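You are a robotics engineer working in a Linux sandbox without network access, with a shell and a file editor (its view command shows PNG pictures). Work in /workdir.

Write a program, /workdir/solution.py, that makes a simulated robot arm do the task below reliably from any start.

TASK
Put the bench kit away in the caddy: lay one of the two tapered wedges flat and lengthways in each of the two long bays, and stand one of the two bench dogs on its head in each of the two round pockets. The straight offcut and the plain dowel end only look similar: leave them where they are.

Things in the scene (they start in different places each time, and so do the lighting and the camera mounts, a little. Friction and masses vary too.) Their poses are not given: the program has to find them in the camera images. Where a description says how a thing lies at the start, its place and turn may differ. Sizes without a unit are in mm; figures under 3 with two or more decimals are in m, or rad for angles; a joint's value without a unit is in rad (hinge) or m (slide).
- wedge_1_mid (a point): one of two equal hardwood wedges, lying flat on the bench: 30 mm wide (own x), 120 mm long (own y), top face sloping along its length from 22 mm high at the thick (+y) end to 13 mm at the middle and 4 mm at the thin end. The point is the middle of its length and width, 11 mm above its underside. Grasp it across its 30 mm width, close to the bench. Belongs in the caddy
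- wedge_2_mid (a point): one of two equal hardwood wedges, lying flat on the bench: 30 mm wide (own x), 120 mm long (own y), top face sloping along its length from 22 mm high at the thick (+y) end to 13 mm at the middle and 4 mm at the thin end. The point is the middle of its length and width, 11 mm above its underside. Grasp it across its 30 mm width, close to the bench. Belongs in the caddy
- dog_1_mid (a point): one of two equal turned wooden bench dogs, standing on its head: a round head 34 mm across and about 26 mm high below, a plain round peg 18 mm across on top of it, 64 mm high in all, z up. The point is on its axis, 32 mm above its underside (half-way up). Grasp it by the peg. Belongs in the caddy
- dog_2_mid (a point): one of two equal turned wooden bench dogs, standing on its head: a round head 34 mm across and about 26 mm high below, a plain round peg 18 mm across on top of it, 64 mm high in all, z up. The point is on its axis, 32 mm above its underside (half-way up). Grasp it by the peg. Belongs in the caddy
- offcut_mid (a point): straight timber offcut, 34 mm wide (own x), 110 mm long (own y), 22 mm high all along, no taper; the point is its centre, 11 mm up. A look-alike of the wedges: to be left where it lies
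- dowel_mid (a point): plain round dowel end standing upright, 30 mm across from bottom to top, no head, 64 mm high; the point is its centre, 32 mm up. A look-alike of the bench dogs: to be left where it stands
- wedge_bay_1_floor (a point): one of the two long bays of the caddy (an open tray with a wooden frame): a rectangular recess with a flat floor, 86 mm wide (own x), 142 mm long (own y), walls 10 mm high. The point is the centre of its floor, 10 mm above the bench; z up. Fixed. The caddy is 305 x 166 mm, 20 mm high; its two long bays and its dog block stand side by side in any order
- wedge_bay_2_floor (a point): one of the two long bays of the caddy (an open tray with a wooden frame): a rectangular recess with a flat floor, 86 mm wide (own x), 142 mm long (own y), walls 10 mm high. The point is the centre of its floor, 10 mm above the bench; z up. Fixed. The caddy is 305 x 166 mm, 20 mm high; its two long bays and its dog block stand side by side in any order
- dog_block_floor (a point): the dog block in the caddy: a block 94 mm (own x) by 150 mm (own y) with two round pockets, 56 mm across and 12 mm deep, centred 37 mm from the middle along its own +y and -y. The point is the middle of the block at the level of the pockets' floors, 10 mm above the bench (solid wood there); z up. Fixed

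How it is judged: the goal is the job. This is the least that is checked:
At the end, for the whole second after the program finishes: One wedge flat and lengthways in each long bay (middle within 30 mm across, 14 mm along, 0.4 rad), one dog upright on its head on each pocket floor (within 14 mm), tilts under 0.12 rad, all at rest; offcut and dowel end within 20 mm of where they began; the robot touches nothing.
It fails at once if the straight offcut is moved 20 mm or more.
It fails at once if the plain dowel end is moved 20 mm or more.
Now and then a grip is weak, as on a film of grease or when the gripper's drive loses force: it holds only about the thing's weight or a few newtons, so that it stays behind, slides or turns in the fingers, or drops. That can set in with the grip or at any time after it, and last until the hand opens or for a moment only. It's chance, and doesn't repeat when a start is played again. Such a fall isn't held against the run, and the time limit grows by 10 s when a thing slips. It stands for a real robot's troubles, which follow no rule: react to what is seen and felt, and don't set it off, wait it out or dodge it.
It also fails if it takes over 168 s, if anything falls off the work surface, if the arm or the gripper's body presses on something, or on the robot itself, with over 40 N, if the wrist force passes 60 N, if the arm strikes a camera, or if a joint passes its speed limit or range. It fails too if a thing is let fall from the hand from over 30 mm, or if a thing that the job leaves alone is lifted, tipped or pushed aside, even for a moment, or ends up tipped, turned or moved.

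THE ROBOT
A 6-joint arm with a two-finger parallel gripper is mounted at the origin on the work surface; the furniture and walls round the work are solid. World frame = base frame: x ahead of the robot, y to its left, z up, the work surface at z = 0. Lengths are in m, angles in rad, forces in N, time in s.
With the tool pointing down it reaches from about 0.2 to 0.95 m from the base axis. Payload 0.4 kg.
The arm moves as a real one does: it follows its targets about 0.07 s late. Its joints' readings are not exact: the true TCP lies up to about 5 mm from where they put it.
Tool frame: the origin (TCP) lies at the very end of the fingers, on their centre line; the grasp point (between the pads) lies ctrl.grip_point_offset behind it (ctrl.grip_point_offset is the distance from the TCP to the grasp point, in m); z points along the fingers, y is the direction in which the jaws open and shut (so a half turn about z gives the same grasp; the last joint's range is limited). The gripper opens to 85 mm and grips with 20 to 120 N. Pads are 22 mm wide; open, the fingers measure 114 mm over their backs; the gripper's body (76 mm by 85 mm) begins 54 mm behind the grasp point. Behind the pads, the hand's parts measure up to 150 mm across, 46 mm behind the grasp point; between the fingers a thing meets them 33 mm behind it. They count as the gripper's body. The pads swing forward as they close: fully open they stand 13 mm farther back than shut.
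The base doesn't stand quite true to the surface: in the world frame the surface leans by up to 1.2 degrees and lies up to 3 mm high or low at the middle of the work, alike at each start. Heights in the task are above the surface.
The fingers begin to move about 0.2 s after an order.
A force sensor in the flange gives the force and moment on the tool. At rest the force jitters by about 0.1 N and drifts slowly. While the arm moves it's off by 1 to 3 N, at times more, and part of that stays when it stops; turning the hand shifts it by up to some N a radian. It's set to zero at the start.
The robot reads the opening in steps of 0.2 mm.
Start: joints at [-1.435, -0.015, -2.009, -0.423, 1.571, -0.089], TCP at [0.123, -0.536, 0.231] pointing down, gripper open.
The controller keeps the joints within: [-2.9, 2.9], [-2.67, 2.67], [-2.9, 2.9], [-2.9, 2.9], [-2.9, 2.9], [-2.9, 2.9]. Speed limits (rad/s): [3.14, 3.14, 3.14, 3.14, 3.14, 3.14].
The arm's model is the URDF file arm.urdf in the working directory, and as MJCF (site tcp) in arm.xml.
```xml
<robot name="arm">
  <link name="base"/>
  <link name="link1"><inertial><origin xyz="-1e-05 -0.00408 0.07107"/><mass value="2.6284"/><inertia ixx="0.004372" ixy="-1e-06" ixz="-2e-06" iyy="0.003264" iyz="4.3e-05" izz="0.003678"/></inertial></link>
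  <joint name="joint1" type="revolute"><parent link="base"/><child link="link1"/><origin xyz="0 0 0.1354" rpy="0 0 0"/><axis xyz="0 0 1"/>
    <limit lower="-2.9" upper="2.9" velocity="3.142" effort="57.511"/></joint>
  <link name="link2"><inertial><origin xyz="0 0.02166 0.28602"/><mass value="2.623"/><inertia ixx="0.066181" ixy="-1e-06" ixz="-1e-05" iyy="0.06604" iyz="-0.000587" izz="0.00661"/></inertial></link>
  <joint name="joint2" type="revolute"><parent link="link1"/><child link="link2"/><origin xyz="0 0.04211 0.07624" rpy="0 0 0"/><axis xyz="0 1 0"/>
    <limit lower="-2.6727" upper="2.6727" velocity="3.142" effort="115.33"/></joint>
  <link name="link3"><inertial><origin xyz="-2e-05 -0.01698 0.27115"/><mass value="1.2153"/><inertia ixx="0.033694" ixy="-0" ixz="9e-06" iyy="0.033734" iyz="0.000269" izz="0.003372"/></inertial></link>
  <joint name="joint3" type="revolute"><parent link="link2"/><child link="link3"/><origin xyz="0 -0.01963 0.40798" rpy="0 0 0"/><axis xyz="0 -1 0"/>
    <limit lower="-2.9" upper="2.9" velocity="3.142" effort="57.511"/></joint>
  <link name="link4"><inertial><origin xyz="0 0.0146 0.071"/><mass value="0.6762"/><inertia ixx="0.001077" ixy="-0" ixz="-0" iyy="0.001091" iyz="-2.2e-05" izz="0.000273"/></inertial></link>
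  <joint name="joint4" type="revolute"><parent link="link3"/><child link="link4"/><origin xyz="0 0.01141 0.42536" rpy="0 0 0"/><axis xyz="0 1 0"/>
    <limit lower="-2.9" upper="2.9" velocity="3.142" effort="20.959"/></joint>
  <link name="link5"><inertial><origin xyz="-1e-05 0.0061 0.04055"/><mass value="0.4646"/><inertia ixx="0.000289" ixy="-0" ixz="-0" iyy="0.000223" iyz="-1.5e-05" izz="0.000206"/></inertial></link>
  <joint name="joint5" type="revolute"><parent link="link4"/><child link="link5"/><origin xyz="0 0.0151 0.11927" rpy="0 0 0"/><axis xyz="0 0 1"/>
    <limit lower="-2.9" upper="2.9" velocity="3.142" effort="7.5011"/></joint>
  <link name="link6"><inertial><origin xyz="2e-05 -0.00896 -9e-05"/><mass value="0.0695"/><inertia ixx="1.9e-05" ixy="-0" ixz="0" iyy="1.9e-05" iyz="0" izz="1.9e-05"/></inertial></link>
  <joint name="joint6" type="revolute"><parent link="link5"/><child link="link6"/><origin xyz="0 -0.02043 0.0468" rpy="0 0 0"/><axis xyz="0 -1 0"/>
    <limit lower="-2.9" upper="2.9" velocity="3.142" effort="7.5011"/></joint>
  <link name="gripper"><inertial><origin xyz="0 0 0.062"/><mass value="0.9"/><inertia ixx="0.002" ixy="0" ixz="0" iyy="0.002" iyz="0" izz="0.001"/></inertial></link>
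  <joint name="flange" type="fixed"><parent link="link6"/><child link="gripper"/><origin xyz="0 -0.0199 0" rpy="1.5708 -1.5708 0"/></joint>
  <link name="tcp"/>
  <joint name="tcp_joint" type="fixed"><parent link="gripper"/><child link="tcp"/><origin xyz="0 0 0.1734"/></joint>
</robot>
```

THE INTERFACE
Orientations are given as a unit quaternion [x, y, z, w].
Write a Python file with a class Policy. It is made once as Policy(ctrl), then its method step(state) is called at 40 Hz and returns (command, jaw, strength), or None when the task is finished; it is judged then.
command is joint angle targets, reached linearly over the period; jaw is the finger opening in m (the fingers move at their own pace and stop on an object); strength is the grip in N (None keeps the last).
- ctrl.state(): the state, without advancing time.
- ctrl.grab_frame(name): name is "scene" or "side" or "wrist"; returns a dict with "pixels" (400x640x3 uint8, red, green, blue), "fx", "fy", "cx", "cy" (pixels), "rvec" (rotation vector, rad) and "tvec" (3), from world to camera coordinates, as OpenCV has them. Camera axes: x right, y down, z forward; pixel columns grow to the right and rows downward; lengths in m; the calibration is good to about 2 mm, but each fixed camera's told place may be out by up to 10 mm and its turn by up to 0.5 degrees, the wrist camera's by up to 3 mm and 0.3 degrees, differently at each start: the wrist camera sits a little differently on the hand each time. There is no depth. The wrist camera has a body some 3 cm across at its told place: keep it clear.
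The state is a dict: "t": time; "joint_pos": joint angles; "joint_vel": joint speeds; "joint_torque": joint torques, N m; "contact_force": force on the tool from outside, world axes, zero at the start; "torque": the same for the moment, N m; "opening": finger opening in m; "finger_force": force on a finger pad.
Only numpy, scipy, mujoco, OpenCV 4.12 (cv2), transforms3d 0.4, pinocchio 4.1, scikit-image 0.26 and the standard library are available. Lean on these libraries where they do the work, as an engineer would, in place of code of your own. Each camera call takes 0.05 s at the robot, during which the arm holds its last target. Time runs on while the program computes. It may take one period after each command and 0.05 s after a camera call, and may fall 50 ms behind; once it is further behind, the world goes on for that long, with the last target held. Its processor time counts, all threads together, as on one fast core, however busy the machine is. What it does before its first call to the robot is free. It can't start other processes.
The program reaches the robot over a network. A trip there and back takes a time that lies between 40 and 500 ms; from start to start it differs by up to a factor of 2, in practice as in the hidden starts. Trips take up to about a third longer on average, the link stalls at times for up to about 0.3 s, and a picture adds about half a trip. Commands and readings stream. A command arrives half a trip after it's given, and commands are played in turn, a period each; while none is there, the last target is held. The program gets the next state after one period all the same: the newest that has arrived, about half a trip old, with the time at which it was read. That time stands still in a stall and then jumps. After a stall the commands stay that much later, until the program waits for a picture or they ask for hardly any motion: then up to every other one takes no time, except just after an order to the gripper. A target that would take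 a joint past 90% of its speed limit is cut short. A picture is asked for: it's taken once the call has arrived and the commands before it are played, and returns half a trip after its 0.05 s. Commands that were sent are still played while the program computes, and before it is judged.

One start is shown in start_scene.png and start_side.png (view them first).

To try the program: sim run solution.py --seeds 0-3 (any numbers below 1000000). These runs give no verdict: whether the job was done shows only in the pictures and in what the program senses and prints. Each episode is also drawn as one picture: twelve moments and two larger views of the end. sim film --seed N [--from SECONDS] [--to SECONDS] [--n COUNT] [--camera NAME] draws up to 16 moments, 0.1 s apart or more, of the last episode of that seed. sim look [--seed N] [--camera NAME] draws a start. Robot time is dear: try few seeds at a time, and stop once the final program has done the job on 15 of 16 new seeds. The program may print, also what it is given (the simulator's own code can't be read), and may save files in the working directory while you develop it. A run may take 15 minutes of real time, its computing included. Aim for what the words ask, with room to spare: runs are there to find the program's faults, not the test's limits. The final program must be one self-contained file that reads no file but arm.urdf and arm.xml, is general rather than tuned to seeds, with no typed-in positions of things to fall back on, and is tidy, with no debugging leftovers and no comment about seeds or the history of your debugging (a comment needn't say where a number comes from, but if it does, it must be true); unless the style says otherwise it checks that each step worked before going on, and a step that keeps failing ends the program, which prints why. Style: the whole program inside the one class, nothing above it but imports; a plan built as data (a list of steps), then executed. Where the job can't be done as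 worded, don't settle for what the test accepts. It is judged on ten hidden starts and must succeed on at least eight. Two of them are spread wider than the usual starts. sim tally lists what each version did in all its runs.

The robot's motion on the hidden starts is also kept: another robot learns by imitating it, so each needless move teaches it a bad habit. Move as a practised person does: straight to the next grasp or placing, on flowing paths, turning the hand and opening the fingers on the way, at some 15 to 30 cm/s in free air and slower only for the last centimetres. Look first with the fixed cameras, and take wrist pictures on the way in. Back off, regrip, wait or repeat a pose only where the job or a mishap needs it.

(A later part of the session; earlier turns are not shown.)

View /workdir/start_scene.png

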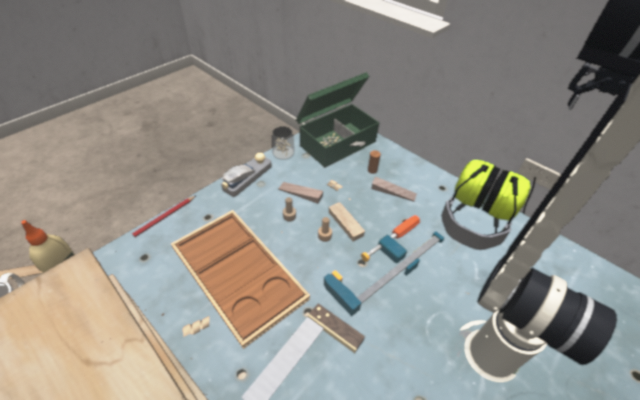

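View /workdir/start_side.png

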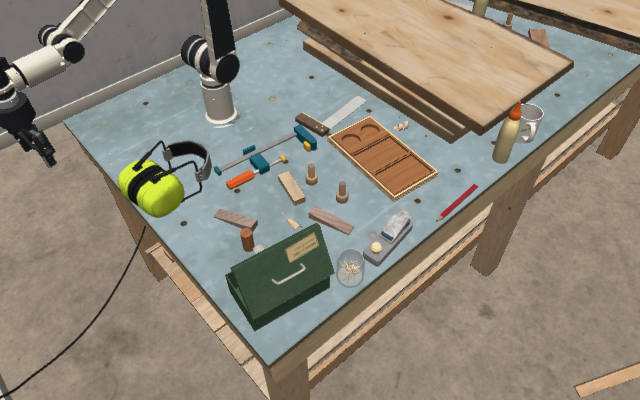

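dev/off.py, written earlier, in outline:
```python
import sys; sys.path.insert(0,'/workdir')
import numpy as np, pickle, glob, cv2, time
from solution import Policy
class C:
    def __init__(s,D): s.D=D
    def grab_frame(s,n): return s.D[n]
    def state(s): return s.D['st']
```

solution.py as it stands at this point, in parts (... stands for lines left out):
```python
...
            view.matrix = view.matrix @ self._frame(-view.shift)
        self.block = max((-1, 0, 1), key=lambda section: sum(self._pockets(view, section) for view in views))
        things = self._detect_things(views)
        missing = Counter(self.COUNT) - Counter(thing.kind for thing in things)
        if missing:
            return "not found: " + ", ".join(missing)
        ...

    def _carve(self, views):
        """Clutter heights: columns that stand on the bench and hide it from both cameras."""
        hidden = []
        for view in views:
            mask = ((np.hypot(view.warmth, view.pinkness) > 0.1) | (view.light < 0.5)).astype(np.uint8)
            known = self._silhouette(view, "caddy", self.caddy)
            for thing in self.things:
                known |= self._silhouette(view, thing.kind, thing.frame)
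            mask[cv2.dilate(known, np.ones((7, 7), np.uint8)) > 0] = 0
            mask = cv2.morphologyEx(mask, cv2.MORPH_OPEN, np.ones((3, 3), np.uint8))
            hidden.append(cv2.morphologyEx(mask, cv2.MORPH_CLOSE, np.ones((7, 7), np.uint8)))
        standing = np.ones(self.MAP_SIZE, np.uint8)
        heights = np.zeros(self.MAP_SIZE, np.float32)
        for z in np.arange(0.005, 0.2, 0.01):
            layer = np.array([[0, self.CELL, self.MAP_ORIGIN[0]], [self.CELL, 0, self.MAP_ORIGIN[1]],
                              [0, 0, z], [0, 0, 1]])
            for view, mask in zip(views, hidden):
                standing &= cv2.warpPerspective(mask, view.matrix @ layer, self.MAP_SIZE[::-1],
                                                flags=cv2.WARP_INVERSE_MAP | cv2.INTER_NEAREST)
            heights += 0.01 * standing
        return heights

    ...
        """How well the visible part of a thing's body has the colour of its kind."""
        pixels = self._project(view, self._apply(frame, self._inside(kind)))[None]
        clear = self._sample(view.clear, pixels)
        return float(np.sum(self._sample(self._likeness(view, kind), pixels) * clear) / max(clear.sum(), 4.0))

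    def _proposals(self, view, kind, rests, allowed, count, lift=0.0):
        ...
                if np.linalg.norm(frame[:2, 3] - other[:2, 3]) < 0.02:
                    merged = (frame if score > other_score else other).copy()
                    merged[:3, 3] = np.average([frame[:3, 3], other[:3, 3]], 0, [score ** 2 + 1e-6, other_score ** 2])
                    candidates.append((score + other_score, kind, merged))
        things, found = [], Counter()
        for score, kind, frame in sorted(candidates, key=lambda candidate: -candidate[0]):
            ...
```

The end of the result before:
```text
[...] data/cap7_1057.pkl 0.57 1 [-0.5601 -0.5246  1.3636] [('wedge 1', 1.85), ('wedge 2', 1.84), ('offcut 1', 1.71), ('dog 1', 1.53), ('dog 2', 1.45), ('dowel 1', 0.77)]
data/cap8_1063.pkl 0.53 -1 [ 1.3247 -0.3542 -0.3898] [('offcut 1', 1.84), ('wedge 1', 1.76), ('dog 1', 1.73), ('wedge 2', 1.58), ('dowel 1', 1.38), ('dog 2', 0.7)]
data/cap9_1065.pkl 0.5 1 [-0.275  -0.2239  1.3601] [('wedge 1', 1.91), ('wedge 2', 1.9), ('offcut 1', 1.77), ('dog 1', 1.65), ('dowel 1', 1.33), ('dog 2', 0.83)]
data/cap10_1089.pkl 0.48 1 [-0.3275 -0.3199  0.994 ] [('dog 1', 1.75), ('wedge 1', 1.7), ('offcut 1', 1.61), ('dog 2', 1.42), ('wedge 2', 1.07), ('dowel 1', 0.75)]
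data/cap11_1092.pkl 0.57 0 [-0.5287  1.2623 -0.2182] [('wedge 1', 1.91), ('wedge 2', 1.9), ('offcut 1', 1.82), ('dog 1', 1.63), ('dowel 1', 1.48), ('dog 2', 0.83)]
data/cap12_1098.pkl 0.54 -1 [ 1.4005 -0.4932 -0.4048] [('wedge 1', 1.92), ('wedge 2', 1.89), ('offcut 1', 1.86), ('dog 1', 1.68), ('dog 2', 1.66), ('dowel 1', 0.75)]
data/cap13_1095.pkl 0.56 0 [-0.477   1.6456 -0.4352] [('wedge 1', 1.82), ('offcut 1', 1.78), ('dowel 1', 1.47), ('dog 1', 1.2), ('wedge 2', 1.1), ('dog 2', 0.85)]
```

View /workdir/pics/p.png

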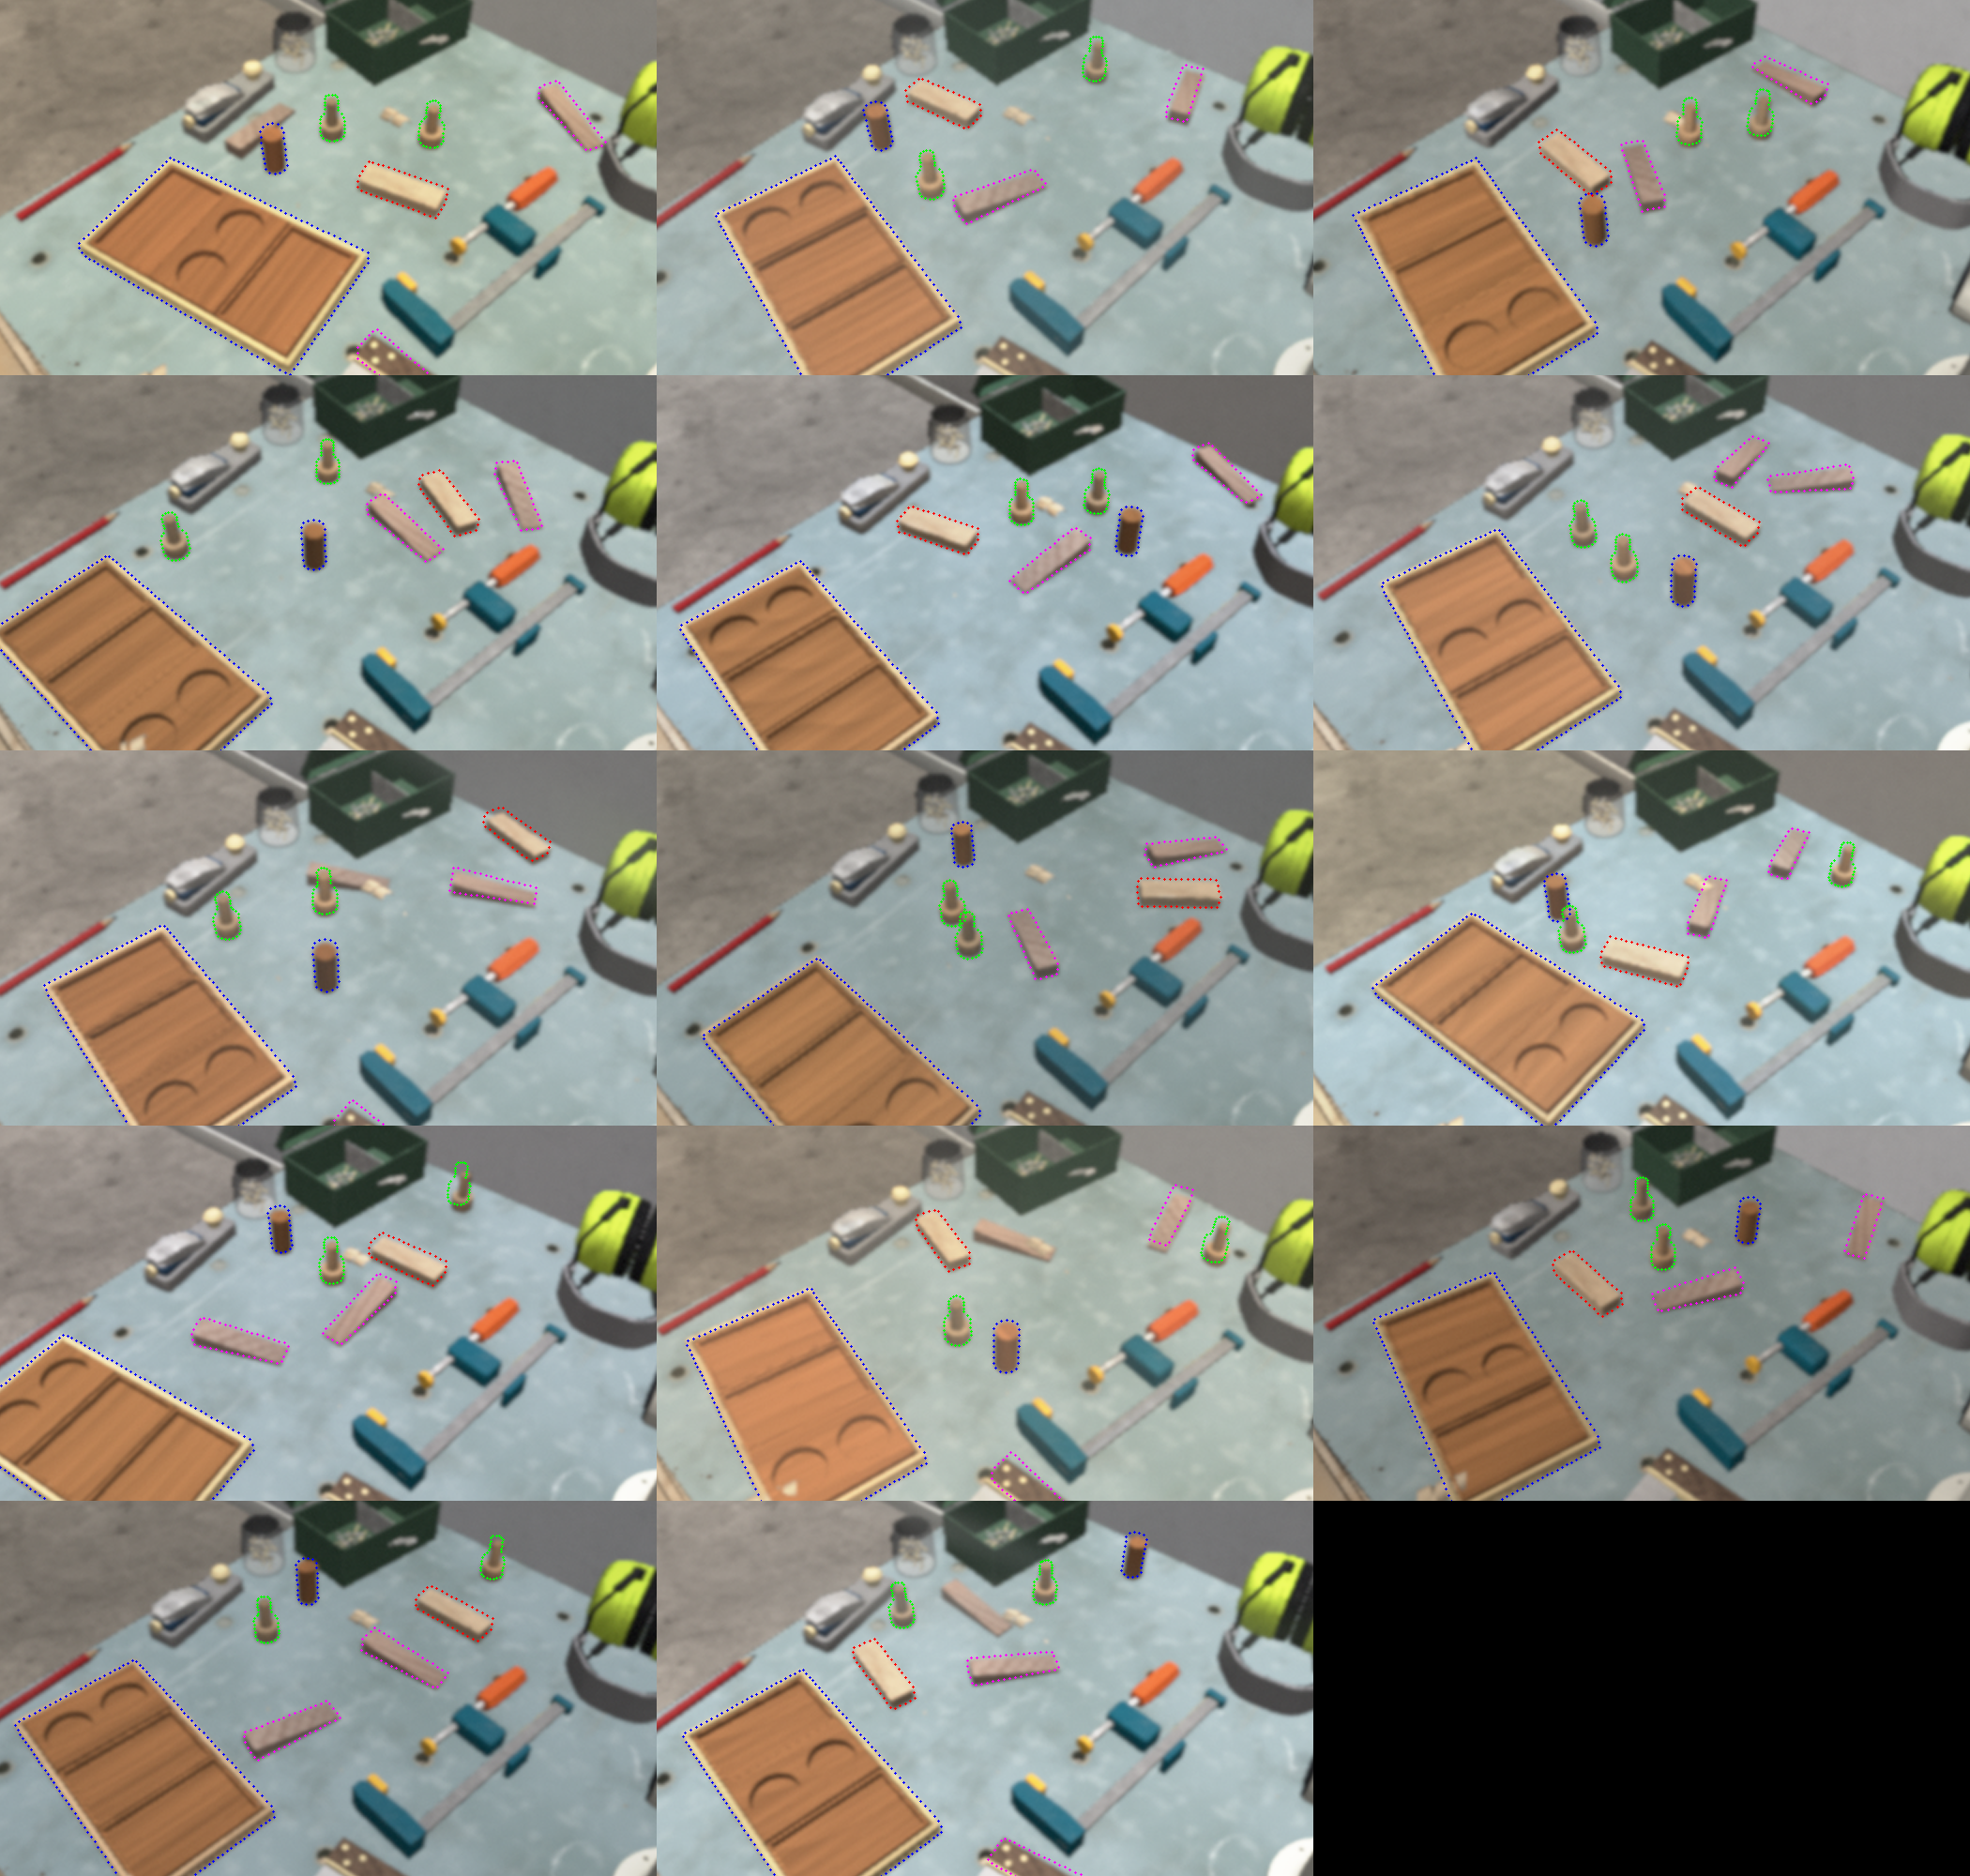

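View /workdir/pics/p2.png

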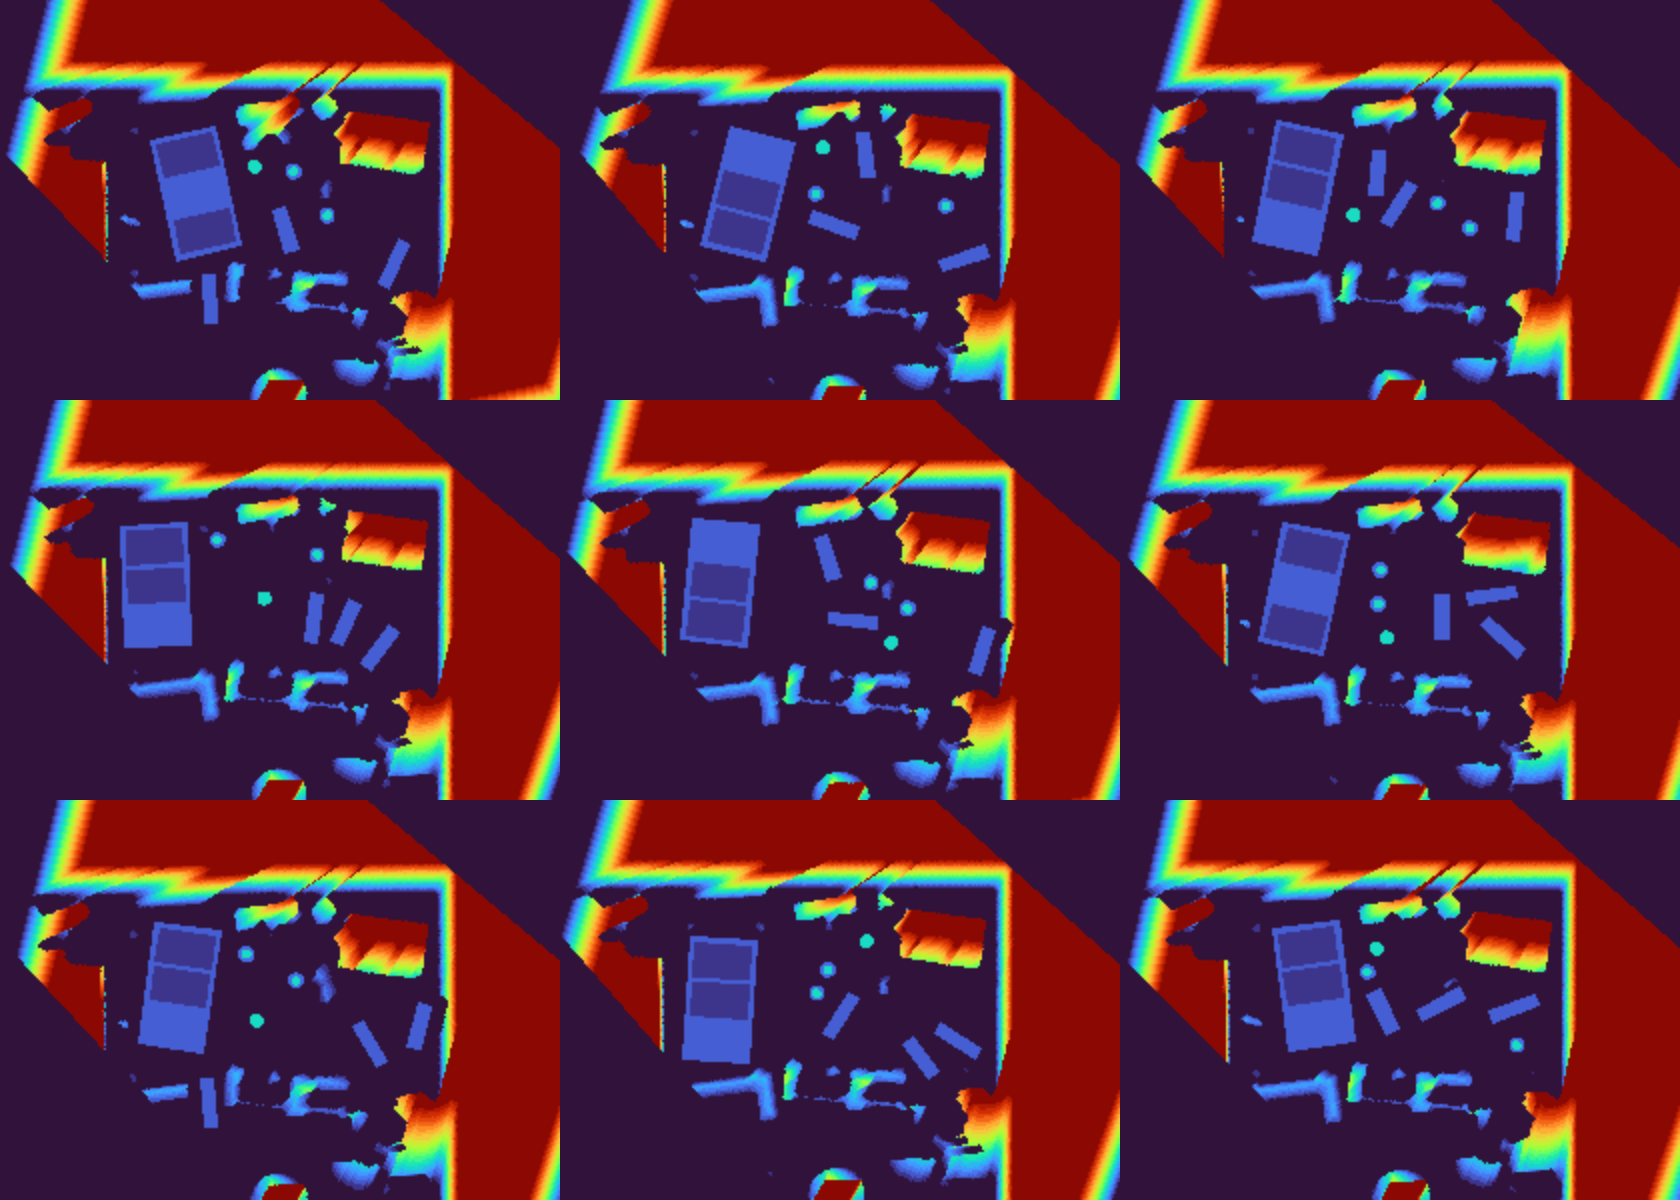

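```bash
cd /workdir; python3 - <<'E'
s=open('solution.py').read()
s=s.replace('''        return float(np.sum(self._sample(self._likeness(view, kind), pixels) * clear) / max(clear.sum(), 4.0))''','''        match = self._sample(self._likeness(view, kind), pixels) * clear
        if kind in ("wedge", "offcut"):
            # Their lit faces are pale, unlike a tool's dark wooden handle.
            match *= np.clip((np.percentile(self._sample(view.light, pixels), 70) - 0.5) / 0.2, 0.1, 1)
        return float(match.sum() / max(clear.sum(), 4.0))''')
s=s.replace("candidates.append((score + other_score, kind, merged))","candidates.append((max(score, other_score) + 0.4 * min(score, other_score), kind, merged))")
s=s.replace("missing = Counter(self.COUNT) - Counter(thing.kind for thing in things)","missing = [kind for kind in self.WIDTH if sum(thing.kind == kind for thing in things) < self.COUNT[kind]]")
s=s.replace('''        hidden = []
        for view in views:
            mask = ((np.hypot(view.warmth, view.pinkness) > 0.1) | (view.light < 0.5)).astype(np.uint8)
''','''        def level(view, mask, z):
            layer = np.array([[0, self.CELL, self.MAP_ORIGIN[0]], [self.CELL, 0, self.MAP_ORIGIN[1]],
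                              [0, 0, z], [0, 0, 1]])
            return cv2.warpPerspective(mask, view.matrix @ layer, self.MAP_SIZE[::-1],
                                       flags=cv2.WARP_INVERSE_MAP | cv2.INTER_NEAREST)

        hidden, bare = [], np.zeros(self.MAP_SIZE, np.uint8)
        for view in views:
            mask = ((np.hypot(view.warmth, view.pinkness) > 0.1) | (view.light < 0.5)).astype(np.uint8)
            bare |= cv2.morphologyEx(level(view, 1 - mask, 0.0), cv2.MORPH_OPEN, np.ones((5, 5), np.uint8))
''')
s=s.replace('''        standing = np.ones(self.MAP_SIZE, np.uint8)
''','''        standing = cv2.fillConvexPoly(np.zeros_like(bare), cv2.convexHull(cv2.findNonZero(bare)), 1)
''')
s=s.replace('''            layer = np.array([[0, self.CELL, self.MAP_ORIGIN[0]], [self.CELL, 0, self.MAP_ORIGIN[1]],
                              [0, 0, z], [0, 0, 1]])
            for view, mask in zip(views, hidden):
                standing &= cv2.warpPerspective(mask, view.matrix @ layer, self.MAP_SIZE[::-1],
                                                flags=cv2.WARP_INVERSE_MAP | cv2.INTER_NEAREST)
''','''            for view, mask in zip(views, hidden):
                standing &= level(view, mask, z)
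''')
open('solution.py','w').write(s)
E
cat > dev/d2.py <<'E'
from off import *
fs=sorted(glob.glob('data/cap*'),key=lambda f:int(f.split('cap')[1].split('_')[0]))
for fn in fs:
    D=pickle.load(open(fn,'rb'));p=Policy(C(D));L=[]
    ref=p._refine
    def r(v,k,f,s):
        o=ref(v,k,f,s);L.append((k,v.name,o[0],o[1][:2,3],p._fill(v,k,o[1]),np.percentile(p._sample(v.light,p._project(v,p._apply(o[1],p._inside(k)))[None]),70)));return o
    p._refine=r;p.step(D['st']);p.step(D['st'])
    print(fn)
    for k in p.COUNT:
        print('  ',k,' '.join('%s%s%.2f(%.2f,%.2f|f%.1f l%.1f)'%('*' if any(t.kind==k and np.linalg.norm(t.frame[:2,3]-x)<.015 for t in p.things) else '',n[:2],s,*x,f,l) for kk,n,s,x,f,l in L if kk==k and s>.3))
E
python3 dev/d2.py; python3 dev/off.py >/dev/null
```

View /workdir/pics/p2.png

```text
data/cap0_987.pkl
   wedge *sc0.78(0.65,0.03|f0.9 l0.8) *sc0.90(0.34,-0.28|f1.0 l0.9) sc0.41(0.26,0.17|f0.6 l0.6) sc0.47(0.37,-0.30|f0.8 l0.9) si0.47(0.25,0.18|f0.3 l0.6) *si0.84(0.34,-0.29|f0.8 l0.9) si0.37(0.38,-0.31|f0.5 l0.9) si0.31(0.29,0.18|f0.4 l0.6)
   dog *sc0.82(0.46,-0.12|f1.0 l0.8) *sc0.74(0.57,-0.03|f0.9 l0.7) *sc0.72(0.57,-0.04|f0.9 l0.7) *sc0.76(0.46,-0.12|f1.0 l0.8) *si0.87(0.46,-0.12|f0.9 l0.8) *si0.88(0.57,-0.04|f0.9 l0.8) *si0.89(0.46,-0.12|f0.9 l0.7) *si0.55(0.58,-0.04|f0.8 l0.7)
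   offcut *sc0.82(0.42,-0.01|f0.9 l1.1) sc0.39(0.46,-0.00|f0.7 l1.1) *si0.89(0.42,-0.02|f0.9 l1.1) si0.36(0.38,-0.03|f0.6 l1.1) si0.38(0.46,-0.01|f0.6 l1.1)
   dowel sc0.41(0.46,-0.12|f0.7 l0.8) *sc0.40(0.59,0.05|f0.8 l0.6) *sc0.57(0.58,0.06|f0.7 l0.4) *si0.87(0.58,0.06|f0.8 l0.4) si0.47(0.46,-0.12|f0.7 l0.7) *si0.87(0.58,0.06|f0.8 l0.4) si0.41(0.57,-0.04|f0.6 l0.7)
data/cap1_988.pkl
   wedge *sc0.87(0.43,0.01|f0.9 l0.9) *sc0.84(0.34,-0.31|f0.9 l0.9) sc0.40(0.24,0.17|f0.5 l0.7) sc0.31(0.42,-0.02|f0.6 l0.9) sc0.40(0.44,0.05|f0.7 l0.9) *si0.96(0.36,-0.32|f1.0 l0.9) *si0.98(0.44,0.01|f1.0 l0.9) si0.33(0.24,0.18|f0.2 l0.5) si0.39(0.34,-0.28|f0.7 l0.9) si0.40(0.37,-0.35|f0.7 l0.9)
   dog *sc0.87(0.51,0.06|f1.0 l0.8) *sc0.75(0.48,-0.26|f0.8 l0.8) *sc0.81(0.51,0.06|f1.0 l0.8) *sc0.38(0.52,0.05|f0.8 l0.9) *si0.83(0.49,-0.27|f1.0 l0.8) *si0.89(0.51,0.06|f0.9 l0.8) *si0.85(0.49,-0.27|f1.0 l0.7) *si0.89(0.52,0.06|f0.9 l0.7)
   offcut *sc0.88(0.61,-0.06|f1.0 l1.1) sc0.35(0.45,0.45|f0.9 l0.9) *si0.67(0.61,-0.07|f0.8 l1.1) si0.40(0.65,-0.06|f0.6 l1.1)
   dowel *sc0.86(0.63,0.04|f0.8 l0.5) sc0.47(0.65,0.03|f0.7 l0.7) *sc0.84(0.63,0.04|f0.8 l0.5) *si0.84(0.63,0.04|f0.8 l0.4) si0.40(0.62,0.05|f0.7 l0.7) si0.38(0.64,0.03|f0.6 l0.4)
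data/cap2_1025.pkl
   wedge *sc0.91(0.45,-0.28|f1.0 l0.9) *sc0.91(0.48,0.01|f1.0 l0.8) sc0.30(0.25,0.18|f0.3 l0.6) sc0.46(0.46,0.02|f0.7 l0.9) *si0.85(0.46,-0.30|f0.9 l0.9) *si0.95(0.49,-0.00|f1.0 l0.9) si0.30(0.25,0.18|f0.2 l0.5) si0.56(0.46,0.02|f0.8 l0.9) si0.44(0.52,-0.02|f0.7 l0.9)
   dog *sc0.78(0.48,-0.09|f1.0 l0.8) *sc0.80(0.42,-0.17|f1.0 l0.8) sc0.59(0.41,-0.16|f0.9 l0.8) sc0.30(0.52,0.06|f0.8 l1.2) *si0.83(0.43,-0.18|f1.0 l0.7) *si0.78(0.49,-0.10|f0.9 l0.8) si0.53(0.51,-0.11|f0.9 l0.7) *si0.86(0.43,-0.18|f1.0 l0.6)
   offcut *sc0.82(0.56,0.05|f0.9 l1.1) sc0.36(0.44,0.46|f0.9 l0.9) *si0.89(0.57,0.05|f0.9 l1.1) si0.40(0.60,0.05|f0.7 l1.1)
   dowel sc0.35(0.48,-0.09|f0.5 l0.8) *sc0.48(0.46,0.11|f0.4 l0.5) *sc0.42(0.46,0.12|f0.4 l0.5) si0.32(0.43,-0.18|f0.4 l0.6)
data/cap3_1026.pkl
   wedge *sc0.89(0.45,-0.09|f1.0 l0.9) *sc0.92(0.38,-0.25|f1.0 l0.9) sc0.37(0.26,0.17|f0.4 l0.6) sc0.47(0.49,-0.10|f0.8 l0.9) sc0.47(0.35,-0.23|f0.7 l0.9) *si0.96(0.38,-0.25|f1.0 l0.8) *si0.90(0.45,-0.09|f1.0 l0.9) si0.39(0.25,0.17|f0.3 l0.6) si0.33(0.42,-0.09|f0.7 l0.9) si0.40(0.49,-0.09|f0.7 l0.9)
   dog *sc0.78(0.65,0.15|f1.0 l0.7) *sc0.83(0.61,-0.10|f1.0 l0.7) *sc0.56(0.64,0.16|f0.8 l0.7) sc0.41(0.50,0.03|f0.5 l0.5) sc0.52(0.60,-0.08|f0.8 l0.7) *si0.89(0.65,0.15|f1.0 l0.7) si0.62(0.48,-0.18|f1.0 l1.1) si0.56(0.43,-0.16|f1.0 l1.1) si0.43(0.45,-0.17|f1.0 l1.1)
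   offcut *sc0.86(0.44,-0.17|f1.0 l1.1) sc0.35(0.42,0.45|f0.9 l0.9) sc0.40(0.41,-0.16|f0.7 l1.1) *si0.83(0.44,-0.17|f0.9 l1.1) si0.41(0.47,-0.18|f0.7 l1.1)
   dowel *sc0.56(0.50,0.04|f0.5 l0.4) *sc0.54(0.50,0.04|f0.5 l0.4) sc0.36(0.61,-0.09|f0.4 l0.7) *si0.61(0.50,0.04|f0.4 l0.3) *si0.59(0.50,0.04|f0.4 l0.3)
data/cap4_1030.pkl
   wedge *sc0.95(0.45,-0.03|f1.0 l0.9) *sc0.78(0.37,-0.35|f1.0 l0.9) sc0.40(0.25,0.17|f0.5 l0.6) sc0.51(0.45,-0.07|f0.8 l0.9) sc0.35(0.45,0.00|f0.7 l0.9) *si0.97(0.45,-0.04|f1.0 l0.9) *si0.93(0.37,-0.36|f1.0 l0.9) si0.33(0.24,0.17|f0.2 l0.6) si0.46(0.34,-0.35|f0.7 l0.9) si0.45(0.45,-0.07|f0.7 l0.9)
   dog *sc0.81(0.47,-0.17|f0.9 l0.7) *sc0.78(0.54,-0.08|f0.9 l0.8) *sc0.75(0.47,-0.17|f0.9 l0.8) *sc0.55(0.53,-0.07|f0.8 l0.6) *si0.83(0.48,-0.17|f0.8 l0.7) *si0.54(0.54,-0.08|f0.7 l0.8) *si0.85(0.48,-0.17|f0.8 l0.6) si0.31(0.64,0.04|f0.7 l1.1)
   offcut *sc0.92(0.60,0.03|f1.0 l1.1) sc0.39(0.44,0.45|f1.0 l1.0) sc0.46(0.41,0.45|f1.0 l0.9) *si0.93(0.60,0.03|f1.0 l1.1) si0.40(0.63,0.04|f0.7 l1.1)
   dowel *sc0.63(0.39,-0.13|f0.5 l0.4) sc0.38(0.40,-0.15|f0.5 l0.6)
data/cap5_1028.pkl
   wedge *sc0.91(0.40,-0.26|f1.0 l0.9) *sc0.92(0.51,-0.23|f1.0 l0.9) sc0.42(0.25,0.16|f0.5 l0.7) sc0.47(0.38,-0.28|f0.7 l0.9) sc0.33(0.51,-0.26|f0.7 l0.9) *si0.96(0.41,-0.26|f1.0 l0.9) *si0.64(0.51,-0.23|f0.7 l0.9) si0.45(0.24,0.17|f0.4 l0.6) si0.39(0.38,-0.29|f0.7 l1.0) si0.40(0.42,-0.24|f0.7 l0.9)
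   dog *sc0.87(0.49,0.05|f1.0 l0.8) *sc0.83(0.57,0.05|f1.0 l0.8) *sc0.35(0.58,0.04|f0.8 l0.8) *sc0.47(0.48,0.06|f0.8 l0.7) *sc0.55(0.56,0.05|f0.8 l0.7) *si0.90(0.49,0.05|f1.0 l0.8) *si0.87(0.57,0.05|f1.0 l0.8) *si0.88(0.57,0.05|f1.0 l0.8)
   offcut *sc0.83(0.45,-0.11|f1.0 l1.1) sc0.38(0.42,0.45|f1.0 l1.1) *si0.86(0.45,-0.11|f1.0 l1.1) si0.43(0.49,-0.11|f0.7 l1.1)
   dowel *sc0.86(0.40,0.03|f0.8 l0.5) *sc0.85(0.40,0.03|f0.8 l0.5) sc0.31(0.49,0.05|f0.4 l0.8) *si0.90(0.40,0.03|f0.9 l0.4) si0.44(0.39,0.04|f0.8 l0.8) si0.38(0.49,0.05|f0.5 l0.7)
data/cap6_1060.pkl
   wedge *sc0.89(0.38,-0.22|f1.0 l0.9) *sc0.40(0.24,0.17|f0.5 l0.7) sc0.62(0.55,-0.10|f0.7 l0.9) sc0.41(0.41,-0.21|f0.7 l0.9) *si0.95(0.39,-0.23|f1.0 l0.9) *si0.48(0.24,0.18|f0.4 l0.6) si0.36(0.36,-0.25|f0.7 l0.9) si0.36(0.43,-0.21|f0.7 l0.9) si0.31(0.44,0.06|f0.3 l0.7)
   dog *sc0.83(0.61,0.08|f1.0 l0.7) *sc0.53(0.54,-0.04|f1.0 l0.8) *sc0.59(0.60,0.09|f0.8 l0.7) *sc0.33(0.62,0.07|f0.7 l0.8) *si0.83(0.55,-0.04|f1.0 l0.8) *si0.91(0.61,0.08|f1.0 l0.8) si0.51(0.47,-0.37|f0.9 l1.1) si0.47(0.43,-0.35|f0.9 l1.1) si0.39(0.46,-0.36|f0.9 l1.1)
   offcut *sc0.83(0.43,-0.35|f1.0 l1.1) sc0.35(0.46,0.45|f1.0 l1.0) sc0.46(0.42,0.45|f1.0 l0.9) *si0.91(0.44,-0.36|f1.0 l1.1) si0.41(0.47,-0.37|f0.7 l1.1) si0.36(0.40,-0.35|f0.7 l1.1)
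   dowel *sc0.68(0.44,0.06|f0.7 l0.5) *sc0.63(0.44,0.06|f0.6 l0.5) sc0.36(0.46,0.04|f0.7 l0.6) *si0.76(0.45,0.06|f0.7 l0.4) *si0.77(0.45,0.05|f0.6 l0.4) si0.31(0.55,-0.04|f0.4 l0.7)
data/cap7_1057.pkl
   wedge *sc0.89(0.46,-0.01|f1.0 l0.9) *sc0.90(0.39,-0.30|f1.0 l0.9) sc0.44(0.26,0.17|f0.5 l0.7) sc0.40(0.43,0.01|f0.7 l0.9) sc0.39(0.48,-0.02|f0.7 l0.9) *si0.94(0.40,-0.30|f1.0 l0.9) *si0.96(0.46,-0.01|f1.0 l0.9) si0.35(0.26,0.18|f0.2 l0.6) si0.45(0.41,-0.27|f0.7 l0.9) si0.47(0.42,0.02|f0.7 l0.9)
   dog *sc0.79(0.57,0.03|f1.0 l0.8) *sc0.66(0.52,0.05|f0.9 l0.8) sc0.54(0.65,-0.07|f0.7 l0.6) *sc0.57(0.57,0.03|f0.9 l0.7) *sc0.71(0.51,0.06|f0.9 l0.7) *si0.75(0.51,0.06|f0.9 l0.8) *si0.74(0.57,0.03|f0.8 l0.8) *si0.54(0.52,0.05|f0.8 l0.6)
   offcut *sc0.86(0.35,-0.20|f0.9 l1.1) sc0.43(0.56,0.03|f0.8 l0.8) sc0.36(0.46,0.46|f1.0 l1.0) sc0.48(0.43,0.46|f1.0 l0.9) *si0.85(0.35,-0.21|f1.0 l1.1) si0.39(0.54,0.05|f0.8 l0.7)
   dowel *sc0.77(0.64,-0.07|f0.7 l0.5) *sc0.75(0.65,-0.07|f0.7 l0.5)
data/cap8_1063.pkl
   wedge *sc0.79(0.47,-0.29|f0.7 l0.9) *sc0.75(0.48,-0.11|f0.7 l0.9) sc0.34(0.25,0.16|f0.4 l0.7) sc0.35(0.46,-0.25|f0.5 l0.9) *si0.97(0.48,-0.29|f1.0 l0.9) *si0.83(0.49,-0.11|f0.9 l0.9) si0.48(0.46,-0.07|f0.7 l0.9) si0.49(0.25,0.17|f0.4 l0.6) si0.43(0.46,-0.25|f0.7 l1.0)
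   dog *sc0.84(0.38,-0.29|f1.0 l0.8) *sc0.70(0.57,0.08|f1.0 l0.7) *sc0.33(0.58,0.07|f0.9 l0.8) *sc0.80(0.38,-0.30|f1.0 l0.8) sc0.57(0.38,-0.28|f0.8 l0.7) *si0.89(0.39,-0.29|f1.0 l0.7) *si0.33(0.37,-0.29|f0.9 l0.9) *si0.89(0.39,-0.30|f1.0 l0.7)
   offcut *sc0.93(0.47,0.04|f0.9 l1.1) sc0.35(0.60,0.06|f0.3 l0.6) *si0.91(0.47,0.04|f0.9 l1.1)
   dowel *sc0.64(0.63,0.05|f0.7 l0.5) sc0.53(0.64,0.05|f0.7 l0.6) sc0.35(0.66,0.03|f0.6 l0.6) si0.41(0.39,-0.30|f0.6 l0.7) *si0.73(0.62,0.06|f0.8 l0.4) *si0.75(0.63,0.06|f0.7 l0.4)
data/cap9_1065.pkl
   wedge *sc0.95(0.52,0.11|f1.0 l0.9) *sc0.95(0.44,-0.03|f1.0 l0.9) sc0.39(0.24,0.17|f0.6 l0.7) sc0.44(0.56,0.12|f0.7 l0.9) sc0.35(0.49,0.10|f0.7 l0.9) *si0.95(0.53,0.11|f1.0 l0.9) *si0.96(0.45,-0.04|f1.0 l0.9) si0.51(0.24,0.18|f0.4 l0.6) si0.31(0.50,0.09|f0.7 l0.9) si0.45(0.45,-0.01|f0.7 l0.9)
   dog *sc0.78(0.51,-0.06|f0.9 l0.8) sc0.79(0.46,-0.32|f0.9 l0.7) sc0.58(0.51,-0.05|f0.8 l0.6) sc0.46(0.45,-0.30|f0.7 l0.6) *si0.83(0.48,-0.33|f1.0 l0.8) *si0.87(0.52,-0.07|f0.9 l0.8) si0.56(0.62,-0.07|f0.7 l0.5)
   offcut *sc0.88(0.44,-0.15|f1.0 l1.1) sc0.47(0.43,0.45|f1.0 l1.0) *si0.89(0.46,-0.16|f1.0 l1.1) si0.35(0.42,-0.16|f0.7 l1.1)
   dowel *sc0.50(0.61,-0.06|f0.3 l0.4) *si0.83(0.62,-0.07|f0.8 l0.5) si0.37(0.61,-0.06|f0.7 l0.7)
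data/cap10_1089.pkl
   wedge *sc0.78(0.55,-0.09|f0.8 l0.9) *sc0.79(0.42,-0.31|f1.0 l0.9) sc0.83(0.41,-0.28|f0.9 l0.9) sc0.41(0.25,0.18|f0.6 l0.7) sc0.38(0.58,-0.08|f0.7 l0.9) *si0.91(0.42,-0.30|f0.9 l0.9) si0.57(0.23,0.19|f0.5 l0.7) si0.44(0.39,0.08|f0.5 l0.8) si0.38(0.43,-0.33|f0.7 l0.9) si0.35(0.41,-0.26|f0.7 l0.9)
   dog *sc0.82(0.32,-0.27|f1.0 l0.8) *sc0.68(0.48,0.09|f0.7 l0.8) *sc0.78(0.32,-0.28|f1.0 l0.8) *si0.88(0.33,-0.29|f1.0 l0.8) *si0.92(0.34,-0.29|f1.0 l0.8) *si0.74(0.48,0.09|f0.7 l0.8) si0.36(0.61,-0.01|f0.9 l1.1)
   offcut *sc0.84(0.62,-0.01|f0.9 l1.1) sc0.37(0.40,0.46|f0.9 l0.9) sc0.37(0.59,-0.01|f0.7 l1.1) *si0.77(0.62,-0.02|f0.9 l1.1) si0.30(0.59,-0.00|f0.7 l1.1)
   dowel *sc0.75(0.40,0.08|f0.6 l0.6) sc0.33(0.42,0.06|f0.6 l0.8) *sc0.69(0.40,0.08|f0.6 l0.6)
data/cap11_1092.pkl
   wedge *sc0.96(0.44,-0.04|f1.0 l0.9) *sc0.95(0.35,-0.31|f1.0 l1.0) sc0.84(0.36,-0.33|f1.0 l1.0) sc0.34(0.25,0.17|f0.3 l0.6) sc0.49(0.43,-0.07|f0.7 l1.0) *si0.94(0.45,-0.04|f1.0 l0.9) *si0.95(0.36,-0.32|f0.9 l0.9) si0.54(0.24,0.17|f0.5 l0.6) si0.37(0.43,-0.07|f0.7 l1.0) si0.35(0.35,-0.29|f0.7 l0.9)
   dog *sc0.84(0.52,-0.05|f1.0 l0.8) *sc0.83(0.62,-0.10|f1.0 l0.8) *sc0.82(0.62,-0.11|f1.0 l0.8) *sc0.63(0.51,-0.04|f0.9 l0.7) *si0.79(0.52,-0.05|f1.0 l0.8) si0.60(0.47,-0.18|f0.7 l0.6) *si0.65(0.53,-0.06|f1.0 l0.8) si0.58(0.47,-0.18|f0.7 l0.6)
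   offcut *sc0.90(0.56,0.06|f0.9 l1.1) sc0.37(0.38,0.45|f0.9 l1.0) *si0.92(0.56,0.06|f0.9 l1.1) si0.38(0.59,0.06|f0.6 l1.0) si0.39(0.52,0.06|f0.7 l1.1)
   dowel sc0.35(0.52,-0.05|f0.4 l0.8) *sc0.61(0.47,-0.18|f0.5 l0.6) *sc0.59(0.47,-0.18|f0.4 l0.6) *si0.87(0.47,-0.18|f0.8 l0.6) si0.31(0.45,-0.17|f0.7 l0.7) *si0.86(0.47,-0.18|f0.8 l0.6)
data/cap12_1098.pkl
   wedge *sc0.91(0.45,0.09|f1.0 l0.9) *sc0.96(0.41,-0.09|f1.0 l0.9) sc0.38(0.24,0.17|f0.5 l0.6) sc0.31(0.38,-0.09|f0.7 l0.9) sc0.44(0.46,0.13|f0.7 l0.9) *si0.98(0.45,0.09|f1.0 l0.9) *si0.97(0.42,-0.09|f1.0 l0.9) si0.38(0.24,0.18|f0.3 l0.6) si0.43(0.45,-0.09|f0.7 l0.9) si0.47(0.45,0.13|f0.7 l0.9)
   dog *sc0.79(0.60,-0.01|f0.9 l0.7) *sc0.81(0.43,-0.33|f0.9 l0.8) *sc0.62(0.59,0.00|f0.8 l0.7) *sc0.76(0.43,-0.34|f0.9 l0.8) *si0.84(0.44,-0.34|f0.9 l0.8) *si0.86(0.60,-0.01|f0.9 l0.7) *si0.87(0.44,-0.34|f0.9 l0.7) si0.42(0.46,-0.22|f1.0 l1.1) si0.31(0.41,-0.22|f1.0 l1.1)
   offcut *sc0.93(0.42,-0.21|f1.0 l1.1) *si0.93(0.42,-0.21|f1.0 l1.1) si0.31(0.46,-0.22|f0.7 l1.1) si0.37(0.38,-0.21|f0.7 l1.1)
   dowel *sc0.71(0.61,-0.10|f0.6 l0.4) sc0.42(0.62,-0.12|f0.6 l0.5) *sc0.58(0.61,-0.10|f0.5 l0.4)
data/cap13_1095.pkl
   wedge *sc0.87(0.46,-0.04|f1.0 l0.9) *sc0.89(0.57,-0.10|f0.9 l0.9) sc0.41(0.25,0.17|f0.5 l0.6) sc0.49(0.61,-0.10|f0.8 l0.9) sc0.31(0.43,-0.07|f0.7 l0.9) *si0.96(0.46,-0.04|f1.0 l0.9) si0.34(0.24,0.17|f0.2 l0.6) si0.34(0.48,-0.01|f0.7 l1.0) si0.32(0.44,-0.08|f0.7 l0.9)
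   dog *sc0.81(0.52,-0.19|f0.9 l0.8) *sc0.59(0.51,-0.18|f0.8 l0.6) sc0.40(0.45,-0.32|f0.4 l0.4) *si0.39(0.51,-0.18|f0.8 l0.8) *si0.85(0.65,-0.02|f0.9 l0.8) si0.35(0.62,0.07|f0.9 l1.1)
   offcut *sc0.84(0.58,0.08|f0.9 l1.1) sc0.35(0.45,0.45|f0.9 l1.0) *si0.94(0.58,0.08|f1.0 l1.1) si0.37(0.55,0.09|f0.7 l1.1)
   dowel *sc0.76(0.44,-0.32|f0.7 l0.4) *sc0.69(0.44,-0.32|f0.7 l0.4) sc0.47(0.45,-0.34|f0.7 l0.6) *si0.71(0.45,-0.33|f0.5 l0.3) *si0.70(0.45,-0.32|f0.5 l0.3) *si0.70(0.45,-0.32|f0.6 l0.3)
```

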